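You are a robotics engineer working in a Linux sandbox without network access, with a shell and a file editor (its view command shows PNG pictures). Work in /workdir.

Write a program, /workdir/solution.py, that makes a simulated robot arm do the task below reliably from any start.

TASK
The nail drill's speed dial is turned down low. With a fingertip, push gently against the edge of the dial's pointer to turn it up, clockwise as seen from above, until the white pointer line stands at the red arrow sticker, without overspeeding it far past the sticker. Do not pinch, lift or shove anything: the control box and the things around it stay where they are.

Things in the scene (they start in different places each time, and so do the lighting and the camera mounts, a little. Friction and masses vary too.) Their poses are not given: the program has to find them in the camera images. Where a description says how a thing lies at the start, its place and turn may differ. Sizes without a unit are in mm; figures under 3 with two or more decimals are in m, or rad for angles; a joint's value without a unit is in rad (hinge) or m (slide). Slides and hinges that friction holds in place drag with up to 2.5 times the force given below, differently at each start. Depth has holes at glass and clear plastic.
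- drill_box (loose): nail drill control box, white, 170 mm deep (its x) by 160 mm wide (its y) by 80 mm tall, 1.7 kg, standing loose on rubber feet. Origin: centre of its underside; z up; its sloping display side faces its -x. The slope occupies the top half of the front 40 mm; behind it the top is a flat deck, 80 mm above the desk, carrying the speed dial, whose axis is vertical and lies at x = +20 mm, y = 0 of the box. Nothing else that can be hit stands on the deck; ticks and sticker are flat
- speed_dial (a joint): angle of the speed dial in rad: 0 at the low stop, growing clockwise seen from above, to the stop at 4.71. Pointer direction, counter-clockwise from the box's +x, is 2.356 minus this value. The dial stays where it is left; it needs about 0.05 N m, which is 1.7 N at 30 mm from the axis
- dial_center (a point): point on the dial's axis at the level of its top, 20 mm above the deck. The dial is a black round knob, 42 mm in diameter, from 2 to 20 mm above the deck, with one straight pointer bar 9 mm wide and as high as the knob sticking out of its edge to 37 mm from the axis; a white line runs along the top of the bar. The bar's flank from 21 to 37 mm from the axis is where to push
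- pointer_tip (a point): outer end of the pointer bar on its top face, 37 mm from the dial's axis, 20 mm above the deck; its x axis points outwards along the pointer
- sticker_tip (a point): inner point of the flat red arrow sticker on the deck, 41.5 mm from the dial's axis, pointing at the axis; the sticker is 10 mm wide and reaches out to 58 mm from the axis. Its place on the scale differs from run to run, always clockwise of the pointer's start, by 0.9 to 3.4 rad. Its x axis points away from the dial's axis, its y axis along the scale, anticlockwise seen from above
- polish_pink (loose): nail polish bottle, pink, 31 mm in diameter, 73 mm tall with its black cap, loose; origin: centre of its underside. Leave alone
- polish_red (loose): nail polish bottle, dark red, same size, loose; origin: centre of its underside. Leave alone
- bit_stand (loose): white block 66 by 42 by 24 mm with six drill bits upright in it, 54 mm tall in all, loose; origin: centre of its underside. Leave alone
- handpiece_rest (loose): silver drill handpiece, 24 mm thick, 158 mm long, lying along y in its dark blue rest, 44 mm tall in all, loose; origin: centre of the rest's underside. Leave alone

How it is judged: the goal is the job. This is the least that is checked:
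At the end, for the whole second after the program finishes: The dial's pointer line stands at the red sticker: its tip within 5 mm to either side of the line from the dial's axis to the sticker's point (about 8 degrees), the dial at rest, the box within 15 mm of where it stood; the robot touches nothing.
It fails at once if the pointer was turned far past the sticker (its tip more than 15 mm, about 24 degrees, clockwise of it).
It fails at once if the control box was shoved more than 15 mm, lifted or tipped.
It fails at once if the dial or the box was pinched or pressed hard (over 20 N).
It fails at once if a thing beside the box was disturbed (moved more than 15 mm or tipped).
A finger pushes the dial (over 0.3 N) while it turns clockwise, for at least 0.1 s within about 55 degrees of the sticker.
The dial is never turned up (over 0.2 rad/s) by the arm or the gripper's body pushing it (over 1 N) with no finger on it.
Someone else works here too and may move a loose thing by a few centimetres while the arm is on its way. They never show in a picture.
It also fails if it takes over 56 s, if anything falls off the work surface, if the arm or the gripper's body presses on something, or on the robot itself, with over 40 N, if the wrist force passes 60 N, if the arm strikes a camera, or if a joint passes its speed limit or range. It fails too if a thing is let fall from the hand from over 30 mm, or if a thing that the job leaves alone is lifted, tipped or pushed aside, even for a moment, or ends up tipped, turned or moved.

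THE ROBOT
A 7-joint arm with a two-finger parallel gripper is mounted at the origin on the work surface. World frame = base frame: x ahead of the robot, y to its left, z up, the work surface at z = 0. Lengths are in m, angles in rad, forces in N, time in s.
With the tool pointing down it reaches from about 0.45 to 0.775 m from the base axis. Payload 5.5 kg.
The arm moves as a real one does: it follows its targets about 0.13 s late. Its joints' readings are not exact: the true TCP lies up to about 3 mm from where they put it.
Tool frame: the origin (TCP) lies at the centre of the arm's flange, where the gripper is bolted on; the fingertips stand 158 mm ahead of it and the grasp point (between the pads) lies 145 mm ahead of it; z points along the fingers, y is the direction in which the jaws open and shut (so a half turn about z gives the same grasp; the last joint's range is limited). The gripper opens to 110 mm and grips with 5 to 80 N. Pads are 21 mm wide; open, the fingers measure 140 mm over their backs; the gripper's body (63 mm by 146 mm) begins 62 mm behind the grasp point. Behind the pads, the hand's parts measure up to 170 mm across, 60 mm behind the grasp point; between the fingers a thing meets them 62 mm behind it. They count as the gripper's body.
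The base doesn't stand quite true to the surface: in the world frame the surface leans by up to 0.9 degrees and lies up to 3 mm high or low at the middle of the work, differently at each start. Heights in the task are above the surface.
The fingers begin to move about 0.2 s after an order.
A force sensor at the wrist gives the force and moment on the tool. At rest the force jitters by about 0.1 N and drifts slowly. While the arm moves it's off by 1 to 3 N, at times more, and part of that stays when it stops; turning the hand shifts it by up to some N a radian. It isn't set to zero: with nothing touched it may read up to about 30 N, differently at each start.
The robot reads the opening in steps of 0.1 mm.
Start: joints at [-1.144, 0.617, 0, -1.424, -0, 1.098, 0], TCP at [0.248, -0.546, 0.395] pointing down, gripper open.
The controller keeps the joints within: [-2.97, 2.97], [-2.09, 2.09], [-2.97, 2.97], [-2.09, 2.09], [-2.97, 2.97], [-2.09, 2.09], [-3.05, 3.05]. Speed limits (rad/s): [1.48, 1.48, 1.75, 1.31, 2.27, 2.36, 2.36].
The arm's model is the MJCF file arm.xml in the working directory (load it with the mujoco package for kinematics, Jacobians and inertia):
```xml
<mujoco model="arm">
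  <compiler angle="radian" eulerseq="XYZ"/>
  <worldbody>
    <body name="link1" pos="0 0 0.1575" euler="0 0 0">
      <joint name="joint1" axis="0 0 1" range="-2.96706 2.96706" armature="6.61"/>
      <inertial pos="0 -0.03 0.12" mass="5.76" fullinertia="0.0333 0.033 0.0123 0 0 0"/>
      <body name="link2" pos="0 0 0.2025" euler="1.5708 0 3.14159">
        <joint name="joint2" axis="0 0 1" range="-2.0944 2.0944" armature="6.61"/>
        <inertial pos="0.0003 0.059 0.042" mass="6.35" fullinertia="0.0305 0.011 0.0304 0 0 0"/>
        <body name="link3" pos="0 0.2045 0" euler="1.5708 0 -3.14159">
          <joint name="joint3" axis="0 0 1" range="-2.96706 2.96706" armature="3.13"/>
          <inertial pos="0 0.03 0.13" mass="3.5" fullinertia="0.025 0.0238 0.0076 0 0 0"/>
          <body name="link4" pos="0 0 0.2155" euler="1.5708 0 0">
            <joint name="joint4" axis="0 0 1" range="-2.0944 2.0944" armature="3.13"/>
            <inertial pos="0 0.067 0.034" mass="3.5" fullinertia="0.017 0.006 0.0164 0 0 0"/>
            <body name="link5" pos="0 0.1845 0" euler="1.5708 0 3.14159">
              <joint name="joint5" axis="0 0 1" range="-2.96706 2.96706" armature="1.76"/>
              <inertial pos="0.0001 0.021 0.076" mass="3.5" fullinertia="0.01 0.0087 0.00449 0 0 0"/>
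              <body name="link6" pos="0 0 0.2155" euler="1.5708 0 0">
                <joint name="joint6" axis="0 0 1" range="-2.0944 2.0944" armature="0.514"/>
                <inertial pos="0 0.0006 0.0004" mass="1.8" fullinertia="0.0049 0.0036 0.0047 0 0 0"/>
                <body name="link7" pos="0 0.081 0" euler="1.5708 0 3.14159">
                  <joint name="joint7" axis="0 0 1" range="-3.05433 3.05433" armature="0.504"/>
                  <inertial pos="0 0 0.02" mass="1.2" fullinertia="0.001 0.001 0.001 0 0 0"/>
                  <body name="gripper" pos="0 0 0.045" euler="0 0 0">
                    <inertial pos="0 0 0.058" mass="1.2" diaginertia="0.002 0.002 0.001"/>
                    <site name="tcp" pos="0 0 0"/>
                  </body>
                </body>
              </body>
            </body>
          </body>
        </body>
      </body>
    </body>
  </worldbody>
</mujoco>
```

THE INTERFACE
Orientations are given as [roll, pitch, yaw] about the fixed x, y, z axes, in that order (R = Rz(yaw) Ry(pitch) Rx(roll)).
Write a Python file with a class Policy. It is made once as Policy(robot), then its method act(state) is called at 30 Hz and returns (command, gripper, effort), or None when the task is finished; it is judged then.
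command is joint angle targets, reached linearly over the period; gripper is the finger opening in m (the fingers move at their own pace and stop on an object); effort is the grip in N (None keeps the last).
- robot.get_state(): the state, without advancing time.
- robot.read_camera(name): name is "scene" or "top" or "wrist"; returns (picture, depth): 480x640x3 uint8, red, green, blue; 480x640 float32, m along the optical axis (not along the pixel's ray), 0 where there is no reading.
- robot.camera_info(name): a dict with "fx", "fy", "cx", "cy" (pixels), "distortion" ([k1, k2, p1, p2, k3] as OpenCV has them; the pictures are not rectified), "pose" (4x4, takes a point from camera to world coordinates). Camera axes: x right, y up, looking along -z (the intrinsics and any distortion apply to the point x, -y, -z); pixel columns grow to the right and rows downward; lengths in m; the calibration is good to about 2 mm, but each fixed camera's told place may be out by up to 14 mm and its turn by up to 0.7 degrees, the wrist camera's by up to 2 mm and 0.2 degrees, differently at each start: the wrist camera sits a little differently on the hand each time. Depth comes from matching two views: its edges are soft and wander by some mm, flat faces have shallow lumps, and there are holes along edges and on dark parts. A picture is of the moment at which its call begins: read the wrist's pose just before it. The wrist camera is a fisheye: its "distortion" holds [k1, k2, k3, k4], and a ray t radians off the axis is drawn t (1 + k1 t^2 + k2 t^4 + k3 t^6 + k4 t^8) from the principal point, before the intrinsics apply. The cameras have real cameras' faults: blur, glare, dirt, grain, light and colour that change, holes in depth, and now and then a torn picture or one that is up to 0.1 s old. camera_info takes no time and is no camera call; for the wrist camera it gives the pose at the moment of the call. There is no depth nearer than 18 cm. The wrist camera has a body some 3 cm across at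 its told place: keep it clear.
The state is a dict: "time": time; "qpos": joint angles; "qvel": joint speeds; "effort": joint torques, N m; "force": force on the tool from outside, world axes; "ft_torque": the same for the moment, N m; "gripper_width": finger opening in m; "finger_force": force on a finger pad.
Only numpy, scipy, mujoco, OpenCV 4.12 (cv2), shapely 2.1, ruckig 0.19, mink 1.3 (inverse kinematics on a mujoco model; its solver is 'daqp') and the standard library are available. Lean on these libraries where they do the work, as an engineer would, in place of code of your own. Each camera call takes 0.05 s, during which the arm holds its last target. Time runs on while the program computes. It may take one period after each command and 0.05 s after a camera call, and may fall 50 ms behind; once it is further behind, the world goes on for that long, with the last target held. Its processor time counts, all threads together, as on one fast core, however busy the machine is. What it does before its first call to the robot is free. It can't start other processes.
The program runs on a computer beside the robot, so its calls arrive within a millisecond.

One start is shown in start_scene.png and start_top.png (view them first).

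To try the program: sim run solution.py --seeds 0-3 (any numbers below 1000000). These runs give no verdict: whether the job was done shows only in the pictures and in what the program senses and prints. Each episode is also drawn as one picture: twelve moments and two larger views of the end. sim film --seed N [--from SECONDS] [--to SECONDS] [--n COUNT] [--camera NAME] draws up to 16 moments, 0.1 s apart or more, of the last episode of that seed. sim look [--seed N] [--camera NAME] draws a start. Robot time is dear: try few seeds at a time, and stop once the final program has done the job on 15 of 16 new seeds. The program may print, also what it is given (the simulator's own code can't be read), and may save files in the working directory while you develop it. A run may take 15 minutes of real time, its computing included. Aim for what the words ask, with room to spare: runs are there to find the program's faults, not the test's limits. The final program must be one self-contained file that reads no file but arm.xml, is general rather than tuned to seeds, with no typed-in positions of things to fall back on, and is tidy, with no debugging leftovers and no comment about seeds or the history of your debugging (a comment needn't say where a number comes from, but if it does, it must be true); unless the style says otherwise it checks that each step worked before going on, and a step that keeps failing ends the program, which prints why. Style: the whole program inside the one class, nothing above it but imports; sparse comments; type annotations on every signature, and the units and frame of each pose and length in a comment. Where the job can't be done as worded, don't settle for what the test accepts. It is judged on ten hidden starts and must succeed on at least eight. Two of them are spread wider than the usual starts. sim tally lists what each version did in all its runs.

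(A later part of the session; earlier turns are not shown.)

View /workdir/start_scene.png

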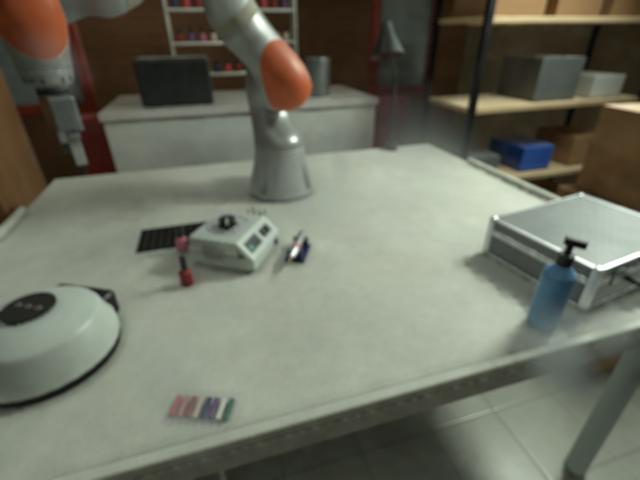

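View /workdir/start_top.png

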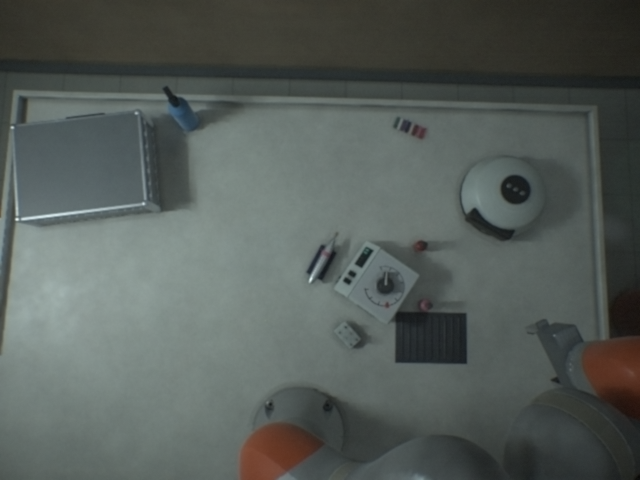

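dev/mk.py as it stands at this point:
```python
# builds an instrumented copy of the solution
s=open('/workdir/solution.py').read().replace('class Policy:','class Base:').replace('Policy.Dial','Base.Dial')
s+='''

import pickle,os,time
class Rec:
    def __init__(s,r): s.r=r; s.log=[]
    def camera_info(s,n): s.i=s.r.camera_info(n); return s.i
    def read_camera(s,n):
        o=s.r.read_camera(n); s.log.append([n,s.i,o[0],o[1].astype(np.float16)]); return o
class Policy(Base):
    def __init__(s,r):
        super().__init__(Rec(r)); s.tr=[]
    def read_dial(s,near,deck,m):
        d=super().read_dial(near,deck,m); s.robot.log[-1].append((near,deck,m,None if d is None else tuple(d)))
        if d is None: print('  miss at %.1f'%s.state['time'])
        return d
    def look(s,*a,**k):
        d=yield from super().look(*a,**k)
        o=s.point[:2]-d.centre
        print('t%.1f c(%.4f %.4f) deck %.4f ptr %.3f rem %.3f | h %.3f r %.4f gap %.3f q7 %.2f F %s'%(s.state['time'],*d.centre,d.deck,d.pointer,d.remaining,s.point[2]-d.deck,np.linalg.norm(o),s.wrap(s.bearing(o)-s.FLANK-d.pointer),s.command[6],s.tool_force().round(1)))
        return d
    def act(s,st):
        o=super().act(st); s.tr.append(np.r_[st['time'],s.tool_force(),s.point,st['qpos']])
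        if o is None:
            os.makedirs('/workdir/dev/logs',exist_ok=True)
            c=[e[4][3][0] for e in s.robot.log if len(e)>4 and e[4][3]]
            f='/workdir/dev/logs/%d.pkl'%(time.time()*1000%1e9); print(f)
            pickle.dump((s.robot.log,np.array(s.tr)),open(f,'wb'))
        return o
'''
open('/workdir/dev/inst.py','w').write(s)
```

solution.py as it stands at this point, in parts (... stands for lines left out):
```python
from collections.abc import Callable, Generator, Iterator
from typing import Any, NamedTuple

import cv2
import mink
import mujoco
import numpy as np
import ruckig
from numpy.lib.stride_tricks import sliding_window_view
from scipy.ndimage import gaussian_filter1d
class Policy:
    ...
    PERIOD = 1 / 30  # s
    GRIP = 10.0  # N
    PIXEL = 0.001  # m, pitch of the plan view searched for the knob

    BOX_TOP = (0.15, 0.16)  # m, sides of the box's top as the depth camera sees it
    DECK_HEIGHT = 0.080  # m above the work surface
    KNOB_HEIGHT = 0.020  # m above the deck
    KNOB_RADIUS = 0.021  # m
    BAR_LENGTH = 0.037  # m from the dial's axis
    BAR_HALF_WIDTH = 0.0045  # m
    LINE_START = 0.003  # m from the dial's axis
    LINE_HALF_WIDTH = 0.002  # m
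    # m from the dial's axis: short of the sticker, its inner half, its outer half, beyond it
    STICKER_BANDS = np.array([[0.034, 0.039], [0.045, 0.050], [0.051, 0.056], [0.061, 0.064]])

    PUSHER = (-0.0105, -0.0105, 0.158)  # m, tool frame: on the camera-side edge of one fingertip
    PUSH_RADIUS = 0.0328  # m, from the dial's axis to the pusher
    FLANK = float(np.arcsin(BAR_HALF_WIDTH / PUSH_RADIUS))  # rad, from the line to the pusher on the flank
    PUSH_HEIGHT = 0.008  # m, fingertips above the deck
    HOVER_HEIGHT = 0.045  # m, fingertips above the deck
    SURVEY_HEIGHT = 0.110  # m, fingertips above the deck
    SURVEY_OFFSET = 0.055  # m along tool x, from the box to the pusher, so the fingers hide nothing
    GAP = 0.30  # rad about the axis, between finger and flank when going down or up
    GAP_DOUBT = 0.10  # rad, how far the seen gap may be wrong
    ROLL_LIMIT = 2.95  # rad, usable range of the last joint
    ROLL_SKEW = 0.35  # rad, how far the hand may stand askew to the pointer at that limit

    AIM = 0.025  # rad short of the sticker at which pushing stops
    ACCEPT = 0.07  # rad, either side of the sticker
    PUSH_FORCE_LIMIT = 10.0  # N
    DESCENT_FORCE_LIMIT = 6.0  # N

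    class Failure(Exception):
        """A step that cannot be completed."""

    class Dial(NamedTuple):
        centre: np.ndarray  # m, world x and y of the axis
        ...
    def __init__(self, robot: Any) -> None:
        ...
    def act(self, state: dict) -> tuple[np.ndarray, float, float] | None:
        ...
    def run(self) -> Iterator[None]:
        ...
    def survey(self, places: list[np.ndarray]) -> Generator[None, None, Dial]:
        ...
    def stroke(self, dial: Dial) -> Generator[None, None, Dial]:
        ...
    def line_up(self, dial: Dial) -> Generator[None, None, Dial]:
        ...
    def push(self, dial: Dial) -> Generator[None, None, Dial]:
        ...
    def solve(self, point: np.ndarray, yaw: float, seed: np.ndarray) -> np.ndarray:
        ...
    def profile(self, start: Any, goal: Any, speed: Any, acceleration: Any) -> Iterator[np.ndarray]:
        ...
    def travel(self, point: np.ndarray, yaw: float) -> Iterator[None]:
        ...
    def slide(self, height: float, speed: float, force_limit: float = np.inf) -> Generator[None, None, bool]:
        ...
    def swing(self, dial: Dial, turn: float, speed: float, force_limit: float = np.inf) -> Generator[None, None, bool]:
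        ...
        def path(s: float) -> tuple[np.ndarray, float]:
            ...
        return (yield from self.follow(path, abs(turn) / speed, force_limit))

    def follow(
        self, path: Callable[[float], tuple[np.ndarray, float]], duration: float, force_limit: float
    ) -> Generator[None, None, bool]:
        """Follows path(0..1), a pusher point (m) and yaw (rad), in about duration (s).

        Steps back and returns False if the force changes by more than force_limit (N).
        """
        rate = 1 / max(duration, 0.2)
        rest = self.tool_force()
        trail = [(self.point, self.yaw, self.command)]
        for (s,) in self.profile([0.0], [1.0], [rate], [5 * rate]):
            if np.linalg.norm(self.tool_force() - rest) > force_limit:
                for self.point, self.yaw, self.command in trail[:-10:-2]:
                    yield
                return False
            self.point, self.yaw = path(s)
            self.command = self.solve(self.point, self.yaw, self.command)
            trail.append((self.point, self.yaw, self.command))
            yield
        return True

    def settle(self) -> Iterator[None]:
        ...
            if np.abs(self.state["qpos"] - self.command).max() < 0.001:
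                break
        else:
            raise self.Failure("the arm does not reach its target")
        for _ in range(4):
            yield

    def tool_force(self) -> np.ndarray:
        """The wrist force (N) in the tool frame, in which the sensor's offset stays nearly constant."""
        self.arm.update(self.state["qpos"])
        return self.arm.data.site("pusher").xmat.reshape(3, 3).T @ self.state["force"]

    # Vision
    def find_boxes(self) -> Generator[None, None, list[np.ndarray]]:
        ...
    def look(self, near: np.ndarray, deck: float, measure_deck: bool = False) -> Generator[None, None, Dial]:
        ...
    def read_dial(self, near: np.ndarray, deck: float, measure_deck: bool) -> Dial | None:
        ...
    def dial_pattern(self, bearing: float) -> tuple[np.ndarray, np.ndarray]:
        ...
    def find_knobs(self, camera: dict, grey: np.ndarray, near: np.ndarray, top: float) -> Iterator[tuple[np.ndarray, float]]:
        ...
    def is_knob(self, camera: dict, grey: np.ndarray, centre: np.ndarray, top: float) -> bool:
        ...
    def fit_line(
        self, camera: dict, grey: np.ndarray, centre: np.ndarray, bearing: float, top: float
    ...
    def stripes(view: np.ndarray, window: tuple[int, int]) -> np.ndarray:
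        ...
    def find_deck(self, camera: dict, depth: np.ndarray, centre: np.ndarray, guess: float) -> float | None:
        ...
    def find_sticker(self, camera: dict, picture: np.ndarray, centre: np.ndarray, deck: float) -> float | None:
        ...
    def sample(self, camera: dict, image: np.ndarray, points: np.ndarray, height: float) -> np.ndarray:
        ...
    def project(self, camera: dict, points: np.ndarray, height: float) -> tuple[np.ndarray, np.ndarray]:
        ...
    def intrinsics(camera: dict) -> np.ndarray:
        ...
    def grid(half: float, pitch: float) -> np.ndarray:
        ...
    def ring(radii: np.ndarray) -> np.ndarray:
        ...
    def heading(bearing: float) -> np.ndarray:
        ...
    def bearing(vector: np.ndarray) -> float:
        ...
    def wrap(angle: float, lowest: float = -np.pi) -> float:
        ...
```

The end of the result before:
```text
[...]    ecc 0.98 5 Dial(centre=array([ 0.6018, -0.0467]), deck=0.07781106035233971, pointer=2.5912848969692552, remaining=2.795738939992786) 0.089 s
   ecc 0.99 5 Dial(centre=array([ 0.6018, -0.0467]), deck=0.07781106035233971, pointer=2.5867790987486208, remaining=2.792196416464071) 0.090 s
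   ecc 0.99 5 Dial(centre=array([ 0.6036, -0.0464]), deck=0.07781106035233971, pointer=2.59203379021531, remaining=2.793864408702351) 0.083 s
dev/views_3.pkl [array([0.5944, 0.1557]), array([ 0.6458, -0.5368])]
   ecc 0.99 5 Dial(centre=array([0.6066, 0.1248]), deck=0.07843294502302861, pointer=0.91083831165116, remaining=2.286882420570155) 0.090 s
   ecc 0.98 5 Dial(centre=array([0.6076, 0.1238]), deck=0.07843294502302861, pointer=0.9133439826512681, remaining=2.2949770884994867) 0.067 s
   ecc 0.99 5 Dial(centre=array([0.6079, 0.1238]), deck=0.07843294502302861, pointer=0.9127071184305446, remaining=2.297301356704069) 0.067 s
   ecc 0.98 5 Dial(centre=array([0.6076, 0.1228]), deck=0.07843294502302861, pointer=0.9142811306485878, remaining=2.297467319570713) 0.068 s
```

```bash
cd /workdir; python - <<'E'
s=open('dev/mk.py').read()
s=s.replace("    def act(s,st):","""    def survey(s,p):
        d=yield from super().survey(p)
        if not hasattr(s,'first'): s.first=(d,s.point,s.yaw)
        return d
    def follow(s,path,dur,lim):
        f=s.tool_force(); n=len(s.tr); o=yield from super().follow(path,dur,lim)
        if lim<100: s.pk=getattr(s,'pk',[])+[round(float(np.linalg.norm(np.array(s.tr)[n:,1:4]-f,axis=1).max()),1)]
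        return o
    def run(s):
        yield from super().run()
        d,p,y=s.first; yield from s.travel(p,y); e=yield from s.look(d.centre,d.deck)
        print('box drift mm',((e.centre-d.centre)*1e3).round(1),'guard peaks',s.pk)
    def act(s,st):""")
open('dev/mk.py','w').write(s)
E
python dev/mk.py; sim run dev/inst.py --seeds 3-8
```

```text
seed 3: ran (17.45 s)
  peaks (forces smoothed over 0.04 s; joint_speed as a share of its limit): {'wrist_N': 5.26, 'joint_speed': 0.76}
  printed:
    t2.4 c(0.4888 -0.0737) deck 0.0779 ptr -3.139 rem 1.409 | h 0.112 r 0.0503 gap 0.053 q7 0.02 F [-1.6  0.6  0.2]
    t4.8 c(0.4882 -0.0722) deck 0.0779 ptr -3.148 rem 1.404 | h 0.045 r 0.0329 gap 0.358 q7 -2.09 F [ 2.1  0.1 -0.3]
    t6.8 c(0.4884 -0.0724) deck 0.0779 ptr -3.147 rem 1.407 | h 0.008 r 0.0330 gap 0.348 q7 -2.09 F [ 2.2 -0.3 -0.6]
    t9.8 c(0.4880 -0.0741) deck 0.0779 ptr 2.145 rem 0.424 | h 0.008 r 0.0337 gap 0.048 q7 -0.77 F [ 2.5 -3.4 -0.4]
    t11.2 c(0.4877 -0.0744) deck 0.0779 ptr 1.867 rem 0.150 | h 0.008 r 0.0330 gap 0.038 q7 -0.43 F [ 2.2  1.8 -2.6]
    t12.6 c(0.4875 -0.0746) deck 0.0779 ptr 1.713 rem -0.002 | h 0.008 r 0.0329 gap 0.035 q7 -0.26 F [ 2.1  2.5 -2.1]
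    t14.7 c(0.4874 -0.0744) deck 0.0779 ptr 1.713 rem -0.001 | h 0.045 r 0.0326 gap 0.185 q7 -0.41 F [-1.  -0.4  0.1]
    Done: the pointer stands +0.0 degrees from the sticker.
    t16.1 c(0.4878 -0.0747) deck 0.0779 ptr 1.713 rem -0.001 | h 0.112 r 0.0492 gap 1.469 q7 0.02 F [-2.2  0.7 -0.2]
    box drift mm [-1. -1.] guard peaks [0.9, 4.7, 6.3, 1.3]
    /workdir/dev/logs/217067877.pkl
seed 4: ran (18.82 s)
  peaks (forces smoothed over 0.04 s; joint_speed as a share of its limit): {'wrist_N': 4.92, 'joint_speed': 0.76}
  printed:
    t2.5 c(0.5571 -0.0029) deck 0.0797 ptr -2.392 rem 2.058 | h 0.110 r 0.0530 gap -0.773 q7 0.02 F [ 4.1 -1.9  2.2]
    t5.3 c(0.5566 -0.0016) deck 0.0797 ptr -2.395 rem 2.055 | h 0.045 r 0.0338 gap 0.331 q7 -2.71 F [-5.2 -2.6  2.2]
    t7.3 c(0.5571 -0.0018) deck 0.0797 ptr -2.395 rem 2.054 | h 0.008 r 0.0338 gap 0.316 q7 -2.71 F [-5.2 -2.3  2.1]
    t10.2 c(0.5573 -0.0037) deck 0.0797 ptr 2.900 rem 1.070 | h 0.008 r 0.0331 gap 0.032 q7 -1.44 F [1.9 1.6 2.5]
    t12.7 c(0.5561 -0.0049) deck 0.0797 ptr 1.935 rem 0.119 | h 0.008 r 0.0332 gap 0.026 q7 -0.39 F [ 5.5 -2.3  4.2]
    t14.0 c(0.5559 -0.0050) deck 0.0797 ptr 1.814 rem 0.001 | h 0.008 r 0.0328 gap 0.021 q7 -0.21 F [6.5 0.3 3.5]
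    t16.1 c(0.5560 -0.0048) deck 0.0797 ptr 1.816 rem 0.002 | h 0.045 r 0.0327 gap 0.176 q7 -0.36 F [ 3.1 -0.2  1.9]
    Done: the pointer stands -0.1 degrees from the sticker.
    t17.5 c(0.5566 -0.0045) deck 0.0797 ptr 1.817 rem 0.001 | h 0.110 r 0.0523 gap 1.271 q7 0.02 F [ 4.  -2.   2.1]
    box drift mm [-0.5 -1.7] guard peaks [0.8, 8.8, 5.9, 3.2]
    /workdir/dev/logs/217074144.pkl
seed 5: ran (40.48 s)
  peaks (forces smoothed over 0.04 s; joint_speed as a share of its limit): {'wrist_N': 5.9, 'joint_speed': 0.76}
  printed:
    t2.6 c(0.6268 0.0412) deck 0.0792 ptr -2.190 rem 2.971 | h 0.111 r 0.0491 gap -0.817 q7 0.02 F [  0.8 -10.1   1.2]
    t5.5 c(0.6236 0.0439) deck 0.0792 ptr -2.196 rem 2.966 | h 0.045 r 0.0350 gap 0.411 q7 -2.83 F [8.2 9.3 1.4]
    t6.2 c(0.6235 0.0439) deck 0.0792 ptr -2.196 rem 2.966 | h 0.045 r 0.0328 gap 0.301 q7 -2.82 F [8.6 9.1 1.4]
    t8.2 c(0.6239 0.0437) deck 0.0792 ptr -2.199 rem 2.963 | h 0.008 r 0.0327 gap 0.291 q7 -2.82 F [8.1 9.4 1.6]
    Push broken off: the dial resists too much.
    t11.4 c(0.6239 0.0439) deck 0.0792 ptr -2.455 rem 2.705 | h 0.045 r 0.0329 gap 0.369 q7 -2.63 F [10.   7.9  1.6]
    t12.4 c(0.6241 0.0440) deck 0.0792 ptr -2.454 rem 2.705 | h 0.045 r 0.0330 gap 0.297 q7 -2.56 F [10.6  7.5  1.6]
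    t14.4 c(0.6244 0.0437) deck 0.0792 ptr -2.459 rem 2.700 | h 0.008 r 0.0329 gap 0.289 q7 -2.56 F [10.6  7.6  1.3]
    Push broken off: the dial resists too much.
    t17.8 c(0.6246 0.0438) deck 0.0792 ptr -2.784 rem 2.371 | h 0.045 r 0.0329 gap 0.369 q7 -2.30 F [12.1  5.2  2. ]
    t18.8 c(0.6248 0.0439) deck 0.0792 ptr -2.783 rem 2.372 | h 0.045 r 0.0330 gap 0.299 q7 -2.22 F [12.3  4.6  1.6]
    t20.7 c(0.6251 0.0436) deck 0.0792 ptr -2.785 rem 2.372 | h 0.008 r 0.0330 gap 0.287 q7 -2.22 F [12.4  4.6  1.3]
    Push broken off: the dial resists too much.
    t24.1 c(0.6252 0.0434) deck 0.0792 ptr -3.114 rem 2.038 | h 0.045 r 0.0328 gap 0.371 q7 -1.95 F [13.4  2.3  1.6]
    t25.1 c(0.6254 0.0435) deck 0.0792 ptr -3.115 rem 2.037 | h 0.045 r 0.0330 gap 0.300 q7 -1.87 F [13.4  1.3  1.7]
    t27.1 c(0.6256 0.0432) deck 0.0792 ptr -3.116 rem 2.038 | h 0.008 r 0.0331 gap 0.289 q7 -1.87 F [13.1  1.2  1.4]
    Push broken off: the dial resists too much.
    t30.6 c(0.6259 0.0427) deck 0.0792 ptr 2.734 rem 1.600 | h 0.045 r 0.0330 gap 0.368 q7 -1.50 F [12.9 -2.4  1.6]
    t31.6 c(0.6260 0.0427) deck 0.0792 ptr 2.734 rem 1.599 | h 0.045 r 0.0330 gap 0.299 q7 -1.41 F [12.7 -3.2  1.6]
    t33.5 c(0.6262 0.0424) deck 0.0792 ptr 2.737 rem 1.603 | h 0.008 r 0.0332 gap 0.288 q7 -1.41 F [12.9 -3.5  1.5]
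    Push broken off: the dial resists too much.
    t37.5 c(0.6261 0.0411) deck 0.0792 ptr 2.058 rem 0.926 | h 0.045 r 0.0335 gap 0.352 q7 -0.77 F [ 9.2 -8.1  1.7]
    Stopped: the pointer has not reached the sticker after five strokes.
    t39.2 c(0.6267 0.0395) deck 0.0792 ptr 2.058 rem 0.922 | h 0.111 r 0.0486 gap 1.184 q7 0.02 F [  0.9 -10.1   1.6]
    box drift mm [-0.1 -1.8] guard peaks [0.7, 10.2, 0.7, 10.4, 0.7, 10.5, 0.7, 10.7, 0.6, 10.3]
    /workdir/dev/logs/217118798.pkl
seed 6: ran (19.28 s)
  peaks (forces smoothed over 0.04 s; joint_speed as a share of its limit): {'wrist_N': 2.95, 'joint_speed': 0.76}
  printed:
    t2.2 c(0.5182 -0.1348) deck 0.0827 ptr -2.223 rem 1.883 | h 0.107 r 0.0456 gap -0.997 q7 0.02 F [ 9.1  6.2 -0.9]
    t5.2 c(0.5186 -0.1327) deck 0.0827 ptr -2.220 rem 1.898 | h 0.045 r 0.0349 gap 0.298 q7 -2.97 F [-4.1  1.4 -1. ]
    t5.8 c(0.5186 -0.1327) deck 0.0827 ptr -2.222 rem 1.895 | h 0.045 r 0.0328 gap 0.302 q7 -2.97 F [-4.   1.5 -1.1]
    t7.8 c(0.5189 -0.1330) deck 0.0827 ptr -2.222 rem 1.899 | h 0.008 r 0.0325 gap 0.291 q7 -2.97 F [-3.6  1.4 -1.2]
    t10.6 c(0.5194 -0.1352) deck 0.0827 ptr 3.069 rem 0.913 | h 0.008 r 0.0330 gap 0.025 q7 -1.89 F [-0.2  6.3 -1.4]
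    t12.8 c(0.5183 -0.1367) deck 0.0827 ptr 2.252 rem 0.097 | h 0.008 r 0.0330 gap 0.023 q7 -1.00 F [ 5.2  8.2 -1. ]
    t14.0 c(0.5181 -0.1369) deck 0.0827 ptr 2.151 rem -0.001 | h 0.008 r 0.0328 gap 0.018 q7 -0.83 F [ 6.4  9.3 -1.3]
    t16.1 c(0.5182 -0.1366) deck 0.0827 ptr 2.152 rem -0.005 | h 0.045 r 0.0326 gap 0.177 q7 -0.99 F [ 3.1  9.9 -1. ]
    Done: the pointer stands +0.3 degrees from the sticker.
    t18.0 c(0.5178 -0.1365) deck 0.0827 ptr 2.149 rem -0.005 | h 0.107 r 0.0451 gap 0.876 q7 0.02 F [ 9.2  6.3 -0.8]
    box drift mm [-0.4 -1.7] guard peaks [0.7, 5.8, 5.9, 1.9]
    /workdir/dev/logs/217076982.pkl
seed 7: ran (25.72 s)
  peaks (forces smoothed over 0.04 s; joint_speed as a share of its limit): {'wrist_N': 3.32, 'joint_speed': 0.76}
  printed:
    t2.8 c(0.5222 0.1310) deck 0.0825 ptr -1.910 rem 2.605 | h 0.108 r 0.0495 gap -0.820 q7 0.02 F [ 1.9 -4.3 -0.7]
    t5.8 c(0.5221 0.1310) deck 0.0825 ptr -1.918 rem 2.601 | h 0.045 r 0.0328 gap 0.311 q7 -2.94 F [-0.1  9.7 -0.7]
    t7.7 c(0.5225 0.1309) deck 0.0825 ptr -1.922 rem 2.598 | h 0.008 r 0.0326 gap 0.302 q7 -2.94 F [ 0.   9.6 -1. ]
    Push broken off: the dial resists too much.
    t12.1 c(0.5225 0.1300) deck 0.0825 ptr -2.852 rem 1.658 | h 0.045 r 0.0322 gap 0.313 q7 -2.01 F [ 5.8  7.  -0.6]
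    t13.0 c(0.5225 0.1301) deck 0.0825 ptr -2.851 rem 1.659 | h 0.045 r 0.0329 gap 0.301 q7 -1.97 F [ 5.8  6.6 -0.6]
    t14.9 c(0.5228 0.1298) deck 0.0825 ptr -2.853 rem 1.659 | h 0.008 r 0.0329 gap 0.290 q7 -1.97 F [ 6.1  6.9 -0.6]
    t17.8 c(0.5220 0.1287) deck 0.0825 ptr 2.465 rem 0.699 | h 0.008 r 0.0326 gap 0.020 q7 -0.67 F [ 8.2 -2.  -2. ]
    t19.6 c(0.5214 0.1286) deck 0.0825 ptr 1.908 rem 0.147 | h 0.008 r 0.0326 gap 0.012 q7 -0.05 F [ 4.8 -5.4 -1.8]
    t21.0 c(0.5212 0.1285) deck 0.0825 ptr 1.755 rem -0.007 | h 0.008 r 0.0328 gap 0.010 q7 0.12 F [ 3.7 -5.7 -1.5]
    t23.1 c(0.5213 0.1284) deck 0.0825 ptr 1.760 rem 0.002 | h 0.045 r 0.0329 gap 0.156 q7 -0.02 F [ 3.1 -4.1 -0.6]
    Done: the pointer stands -0.1 degrees from the sticker.
    t24.4 c(0.5220 0.1289) deck 0.0825 ptr 1.757 rem -0.001 | h 0.108 r 0.0483 gap 1.761 q7 0.02 F [ 2.2 -4.3 -0.7]
    box drift mm [-0.2 -2.1] guard peaks [0.9, 10.1, 0.8, 9.6, 4.4, 1.1]
    /workdir/dev/logs/217129208.pkl
seed 8: ran (19.18 s)
  peaks (forces smoothed over 0.04 s; joint_speed as a share of its limit): {'wrist_N': 5.36, 'joint_speed': 0.76}
  printed:
    t2.9 c(0.4553 0.1048) deck 0.0790 ptr 1.605 rem 2.200 | h 0.111 r 0.0639 gap 1.580 q7 0.03 F [-6.5 -0.6 -5.8]
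    t4.2 c(0.4544 0.1048) deck 0.0790 ptr 1.605 rem 2.194 | h 0.045 r 0.0324 gap 0.274 q7 -0.02 F [-7.3 -0.8 -5.3]
    t6.2 c(0.4544 0.1048) deck 0.0790 ptr 1.606 rem 2.198 | h 0.008 r 0.0324 gap 0.271 q7 -0.02 F [-7.2 -1.3 -5.4]
    t9.0 c(0.4534 0.1065) deck 0.0790 ptr 0.645 rem 1.244 | h 0.008 r 0.0322 gap 0.002 q7 1.16 F [ 1.8  1.5 -6.1]
    t11.6 c(0.4546 0.1081) deck 0.0790 ptr -0.401 rem 0.218 | h 0.008 r 0.0320 gap -0.009 q7 2.13 F [ 6.2 -0.9 -5.3]
    t13.3 c(0.4550 0.1081) deck 0.0790 ptr -0.626 rem -0.030 | h 0.008 r 0.0325 gap -0.007 q7 2.39 F [ 5.4 -6.1 -6.6]
    t15.3 c(0.4545 0.1081) deck 0.0790 ptr -0.621 rem -0.001 | h 0.045 r 0.0333 gap 0.145 q7 2.25 F [ 3.  -4.4 -5.5]
    Done: the pointer stands +0.1 degrees from the sticker.
    t17.9 c(0.4544 0.1064) deck 0.0790 ptr -0.618 rem -0.007 | h 0.111 r 0.0633 gap -2.453 q7 0.03 F [-6.6 -0.6 -5.5]
    box drift mm [-0.9  1.6] guard peaks [0.7, 10.0, 5.3, 5.1]
    /workdir/dev/logs/217121653.pkl
seed 3 drawn, picture: /workdir/pics/film_15_3.png
seed 4 drawn, picture: /workdir/pics/film_15_4.png
seed 5 drawn, picture: /workdir/pics/film_15_5.png
seed 6 drawn, picture: /workdir/pics/film_15_6.png
seed 7 drawn, picture: /workdir/pics/film_15_7.png
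seed 8 drawn, picture: /workdir/pics/film_15_8.png
6 run
```

```bash
cd /workdir; cat > dev/fg.py <<'E'
import sys,pickle,glob,numpy as np
sys.path.insert(0,'.')
from solution import Policy
p=Policy(None)
for f in sorted(glob.glob('dev/logs/*.pkl')):
    tr=pickle.load(open(f,'rb'))[1]; F=[]
    for t in tr:
        p.arm.update(t[7:14]); F.append(p.arm.data.site('pusher').xmat.reshape(3,3)@t[1:4])
    F=np.array(F); low=(tr[:,6]<.1)&(tr[:,6]>0); n=15
    d=np.linalg.norm(F[n:]-F[:-n],axis=1)
    print(f,'0.5 s change, low: %.1f'%d[low[n:]].max(),' total from touchdown %.1f'%np.linalg.norm(F[low]-F[low][0],axis=1).max())
E
python dev/fg.py
```

```text
dev/logs/216597698.pkl 0.5 s change, low: 4.2  total from touchdown 9.1
dev/logs/216599870.pkl 0.5 s change, low: 4.9  total from touchdown 6.2
dev/logs/216607823.pkl 0.5 s change, low: 6.1  total from touchdown 14.3
dev/logs/217067877.pkl 0.5 s change, low: 6.5  total from touchdown 6.7
dev/logs/217074144.pkl 0.5 s change, low: 5.6  total from touchdown 9.3
dev/logs/217076982.pkl 0.5 s change, low: 3.2  total from touchdown 7.8
dev/logs/217118798.pkl 0.5 s change, low: 7.7  total from touchdown 8.2
dev/logs/217121653.pkl 0.5 s change, low: 5.9  total from touchdown 11.2
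dev/logs/217129208.pkl 0.5 s change, low: 4.2  total from touchdown 5.5
```

```bash
cd /workdir; cat > dev/ed.py <<'E'
s=open('solution.py').read()
def rep(a,b):
    global s
    assert a in s,a
    s=s.replace(a,b)
a=s.index("    def tool_force(");b=s.index("    # Vision")
s=s[:a]+s[b:]
rep("        rest = self.tool_force()\n","        self.forces.clear()\n        self.forces.append(self.state[\"force\"])\n")
rep("np.linalg.norm(self.tool_force() - rest) > force_limit",'np.linalg.norm(self.state["force"] - self.forces[0]) > force_limit')
rep('''        self.forces.clear()
        self.forces.append(self.state["force"])
''','''        forces: deque[np.ndarray] = deque(maxlen=round(self.FORCE_WINDOW / self.PERIOD))
''')
rep('''            if np.linalg.norm(self.state["force"] - self.forces[0])''','''            forces.append(np.array(self.state["force"]))
            if np.linalg.norm(forces[-1] - forces[0])''')
rep("from collections.abc","from collections import deque\nfrom collections.abc")
rep("    PUSH_FORCE_LIMIT = 10.0  # N\n","    FORCE_WINDOW = 0.5  # s, short because the sensor's offset shifts as the hand turns\n    PUSH_FORCE_LIMIT = 12.0  # N\n")
rep("changes by more than force_limit (N).","changes by more than force_limit (N) within FORCE_WINDOW.")
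rep("LINE_START = 0.003","LINE_START = 0.002")
open('solution.py','w').write(s)
s=open('dev/mk.py').read()
s=s.replace("    def act(s,st):","    def tool_force(s): return np.array(s.state['force'])\n    def act(s,st):")
s=s.replace("np.array(s.tr)[n:,1:4]-f","np.array(s.tr)[n:,1:4]-np.array(s.tr)[np.maximum(np.arange(n,len(s.tr))-14,n),1:4]")
open('dev/mk.py','w').write(s)
E
python dev/ed.py; python dev/mk.py; sim run dev/inst.py --seeds 5; sim run dev/inst.py --seeds 9-12
```

```text
seed 5: ran (22.05 s)
  peaks (forces smoothed over 0.04 s; joint_speed as a share of its limit): {'wrist_N': 6.98, 'joint_speed': 0.76}
  printed:
    t2.6 c(0.6262 0.0405) deck 0.0792 ptr -2.189 rem 2.974 | h 0.111 r 0.0484 gap -0.830 q7 0.02 F [ -0.3 -10.1  -1.2]
    t5.5 c(0.6230 0.0431) deck 0.0792 ptr -2.196 rem 2.970 | h 0.045 r 0.0350 gap 0.410 q7 -2.83 F [  4.9 -11.4  -1.4]
    t6.2 c(0.6230 0.0431) deck 0.0792 ptr -2.197 rem 2.969 | h 0.045 r 0.0328 gap 0.302 q7 -2.82 F [  5.2 -11.4  -1.5]
    t8.2 c(0.6234 0.0429) deck 0.0792 ptr -2.199 rem 2.967 | h 0.008 r 0.0327 gap 0.292 q7 -2.82 F [  4.8 -11.6  -1.5]
    t11.1 c(0.6250 0.0430) deck 0.0792 ptr -3.173 rem 1.997 | h 0.008 r 0.0344 gap 0.068 q7 -1.57 F [  6.1 -16.6  -0.9]
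    t13.6 c(0.6258 0.0414) deck 0.0792 ptr 2.096 rem 0.981 | h 0.008 r 0.0345 gap 0.068 q7 -0.49 F [ -1.3 -16.4   0.5]
    t15.9 c(0.6252 0.0399) deck 0.0792 ptr 1.256 rem 0.138 | h 0.008 r 0.0343 gap 0.065 q7 0.38 F [ -4.3 -10.3   1.7]
    t17.2 c(0.6250 0.0396) deck 0.0792 ptr 1.114 rem -0.006 | h 0.008 r 0.0331 gap 0.065 q7 0.52 F [-2.6 -2.8  0.1]
    t19.3 c(0.6252 0.0400) deck 0.0792 ptr 1.116 rem -0.004 | h 0.045 r 0.0324 gap 0.217 q7 0.38 F [-0.3 -9.4 -1.4]
    Done: the pointer stands +0.2 degrees from the sticker.
    t20.8 c(0.6262 0.0404) deck 0.0792 ptr 1.113 rem -0.007 | h 0.111 r 0.0483 gap 2.150 q7 0.02 F [ -0.2 -10.4  -1.6]
    box drift mm [-0.  -0.1] guard peaks [0.9, 5.3, 4.3, 3.8, 7.5]
    /workdir/dev/logs/217224357.pkl
seed 5 drawn, picture: /workdir/pics/film_16_5.png
1 run
seed 9: ran (21.83 s, 0.42 s of it while the program computed)
  peaks (forces smoothed over 0.04 s; joint_speed as a share of its limit): {'wrist_N': 4.41, 'joint_speed': 0.76}
  printed:
    t2.5 c(0.5963 -0.0258) deck 0.0799 ptr -2.687 rem 2.750 | h 0.110 r 0.0338 gap -0.500 q7 0.02 F [-4.3  0.5 -4.9]
    t5.2 c(0.5959 -0.0232) deck 0.0799 ptr -2.685 rem 2.744 | h 0.045 r 0.0346 gap 0.357 q7 -2.44 F [-9.  -1.7 -4.7]
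    t5.8 c(0.5958 -0.0231) deck 0.0799 ptr -2.684 rem 2.746 | h 0.045 r 0.0328 gap 0.301 q7 -2.44 F [-8.9 -1.9 -4.8]
    t7.8 c(0.5961 -0.0234) deck 0.0799 ptr -2.686 rem 2.742 | h 0.008 r 0.0327 gap 0.291 q7 -2.44 F [-9.  -1.6 -4.8]
    t10.7 c(0.5965 -0.0247) deck 0.0799 ptr 2.614 rem 1.766 | h 0.008 r 0.0336 gap 0.052 q7 -1.16 F [-6.3 -2.  -5.2]
    t13.5 c(0.5958 -0.0258) deck 0.0799 ptr 1.590 rem 0.751 | h 0.008 r 0.0337 gap 0.047 q7 -0.07 F [-6.6 -1.6 -5.3]
    t15.4 c(0.5950 -0.0262) deck 0.0799 ptr 0.976 rem 0.134 | h 0.008 r 0.0335 gap 0.045 q7 0.57 F [-5.2  1.8 -5.9]
    t16.7 c(0.5948 -0.0261) deck 0.0799 ptr 0.829 rem -0.011 | h 0.008 r 0.0329 gap 0.050 q7 0.71 F [-3.9  3.2 -5.3]
    t18.8 c(0.5952 -0.0260) deck 0.0799 ptr 0.848 rem 0.001 | h 0.045 r 0.0325 gap 0.192 q7 0.57 F [-3.3 -0.6 -5. ]
    Done: the pointer stands -0.1 degrees from the sticker.
    t20.5 c(0.5960 -0.0261) deck 0.0799 ptr 0.844 rem -0.001 | h 0.110 r 0.0334 gap 2.246 q7 0.02 F [-4.3  0.5 -5.1]
    box drift mm [-0.4 -0.2] guard peaks [0.9, 3.7, 1.3, 2.7, 2.5]
    /workdir/dev/logs/217292873.pkl
seed 10: ran (17.18 s)
  peaks (forces smoothed over 0.04 s; joint_speed as a share of its limit): {'wrist_N': 6.01, 'joint_speed': 0.63}
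  printed:
    t2.3 c(0.5568 -0.1369) deck 0.0797 ptr 1.703 rem 1.536 | h 0.110 r 0.0676 gap 1.136 q7 0.02 F [2.4 9.5 6.3]
    t3.9 c(0.5557 -0.1373) deck 0.0797 ptr 1.704 rem 1.536 | h 0.045 r 0.0325 gap 0.266 q7 -0.63 F [3.9 8.5 6.8]
    t5.9 c(0.5558 -0.1376) deck 0.0797 ptr 1.707 rem 1.538 | h 0.008 r 0.0329 gap 0.260 q7 -0.63 F [3.5 8.8 6.6]
    t8.7 c(0.5565 -0.1366) deck 0.0797 ptr 0.810 rem 0.654 | h 0.008 r 0.0316 gap -0.002 q7 0.60 F [ 1.9 16.   5.6]
    t10.4 c(0.5571 -0.1365) deck 0.0797 ptr 0.316 rem 0.161 | h 0.008 r 0.0322 gap -0.008 q7 1.08 F [ 0.9 14.3  4. ]
    t11.9 c(0.5574 -0.1365) deck 0.0797 ptr 0.157 rem -0.032 | h 0.008 r 0.0326 gap -0.009 q7 1.23 F [-0.8 14.   4.9]
    t14.0 c(0.5572 -0.1365) deck 0.0797 ptr 0.173 rem 0.015 | h 0.045 r 0.0330 gap 0.123 q7 1.09 F [ 2.1 11.3  6.7]
    Done: the pointer stands -0.9 degrees from the sticker.
    t15.9 c(0.5567 -0.1370) deck 0.0797 ptr 0.173 rem 0.006 | h 0.110 r 0.0675 gap 2.665 q7 0.02 F [2.7 9.2 6.4]
    box drift mm [-0.1 -0.1] guard peaks [0.9, 5.7, 2.4, 1.7]
    /workdir/dev/logs/217273278.pkl
seed 11: ran (20.99 s, 0.14 s of it while the program computed)
  peaks (forces smoothed over 0.04 s; joint_speed as a share of its limit): {'wrist_N': 6.55, 'joint_speed': 0.76}
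  printed:
    t2.5 c(0.5223 -0.0480) deck 0.0758 ptr -2.955 rem 2.478 | h 0.114 r 0.0697 gap -0.251 q7 0.02 F [-3.   3.7 -3.5]
    t5.0 c(0.5250 -0.0472) deck 0.0758 ptr -2.961 rem 2.475 | h 0.045 r 0.0355 gap 0.280 q7 -2.22 F [-4.3  7.2 -3.7]
    t5.7 c(0.5250 -0.0471) deck 0.0758 ptr -2.961 rem 2.474 | h 0.045 r 0.0328 gap 0.304 q7 -2.21 F [-4.6  7.3 -3.9]
    t7.7 c(0.5253 -0.0475) deck 0.0758 ptr -2.961 rem 2.474 | h 0.008 r 0.0329 gap 0.288 q7 -2.21 F [-4.5  7.1 -3.6]
    t10.5 c(0.5228 -0.0487) deck 0.0758 ptr 2.365 rem 1.521 | h 0.008 r 0.0315 gap -0.018 q7 -0.91 F [-7.2  4.8 -3.2]
    t13.2 c(0.5212 -0.0474) deck 0.0758 ptr 1.323 rem 0.476 | h 0.008 r 0.0317 gap -0.030 q7 0.22 F [-6.4  5.4 -2.7]
    t14.6 c(0.5209 -0.0467) deck 0.0758 ptr 0.977 rem 0.131 | h 0.008 r 0.0323 gap -0.028 q7 0.60 F [-7.3  2.6 -3. ]
    t16.0 c(0.5210 -0.0464) deck 0.0758 ptr 0.841 rem -0.021 | h 0.008 r 0.0325 gap -0.029 q7 0.74 F [-7.7  2.8 -3.4]
    t18.1 c(0.5208 -0.0468) deck 0.0758 ptr 0.849 rem -0.000 | h 0.045 r 0.0333 gap 0.116 q7 0.60 F [-3.8  3.3 -3.9]
    Done: the pointer stands +0.0 degrees from the sticker.
    t19.7 c(0.5221 -0.0482) deck 0.0758 ptr 0.847 rem -0.003 | h 0.114 r 0.0695 gap 2.229 q7 0.02 F [-2.7  4.  -3.7]
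    box drift mm [-0.2 -0.1] guard peaks [1.1, 4.8, 2.7, 3.2, 0.8]
    /workdir/dev/logs/217287991.pkl
seed 12: ran (21.5 s, 0.12 s of it while the program computed)
  peaks (forces smoothed over 0.04 s; joint_speed as a share of its limit): {'wrist_N': 6.13, 'joint_speed': 0.76}
  printed:
    t2.9 c(0.5941 0.1694) deck 0.0820 ptr -2.839 rem 2.512 | h 0.108 r 0.0477 gap -0.070 q7 0.02 F [ 4.1  7.2 -2. ]
    t5.2 c(0.5922 0.1703) deck 0.0820 ptr -2.844 rem 2.508 | h 0.045 r 0.0321 gap 0.367 q7 -1.94 F [ 5.2  9.2 -2.1]
    t5.9 c(0.5921 0.1703) deck 0.0820 ptr -2.846 rem 2.506 | h 0.045 r 0.0328 gap 0.303 q7 -1.94 F [ 5.3  9.1 -2.1]
    t7.8 c(0.5925 0.1702) deck 0.0820 ptr -2.847 rem 2.503 | h 0.008 r 0.0329 gap 0.294 q7 -1.94 F [ 5.1  9.1 -2. ]
    t10.7 c(0.5934 0.1698) deck 0.0820 ptr 2.479 rem 1.552 | h 0.008 r 0.0338 gap 0.058 q7 -0.64 F [ 5.9  2.6 -2.5]
    t13.3 c(0.5935 0.1688) deck 0.0820 ptr 1.482 rem 0.558 | h 0.008 r 0.0337 gap 0.056 q7 0.39 F [-0.1  4.5 -0.5]
    t14.9 c(0.5933 0.1684) deck 0.0820 ptr 1.076 rem 0.150 | h 0.008 r 0.0332 gap 0.051 q7 0.78 F [-0.6  9.8  1.1]
    t16.3 c(0.5932 0.1683) deck 0.0820 ptr 0.928 rem 0.000 | h 0.008 r 0.0330 gap 0.048 q7 0.93 F [ 0.4 12.6  0.9]
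    t18.5 c(0.5931 0.1685) deck 0.0820 ptr 0.931 rem 0.002 | h 0.045 r 0.0326 gap 0.192 q7 0.79 F [ 2.7  7.6 -2. ]
    Done: the pointer stands -0.1 degrees from the sticker.
    t20.2 c(0.5940 0.1692) deck 0.0820 ptr 0.933 rem 0.002 | h 0.108 r 0.0475 gap 2.438 q7 0.02 F [ 4.1  7.3 -2. ]
    box drift mm [-0.1 -0.2] guard peaks [1.0, 6.5, 3.0, 4.8, 2.6]
    /workdir/dev/logs/217290676.pkl
seed 9 drawn, picture: /workdir/pics/film_20_9.png
seed 10 drawn, picture: /workdir/pics/film_20_10.png
seed 11 drawn, picture: /workdir/pics/film_20_11.png
seed 12 drawn, picture: /workdir/pics/film_20_12.png
4 run
```

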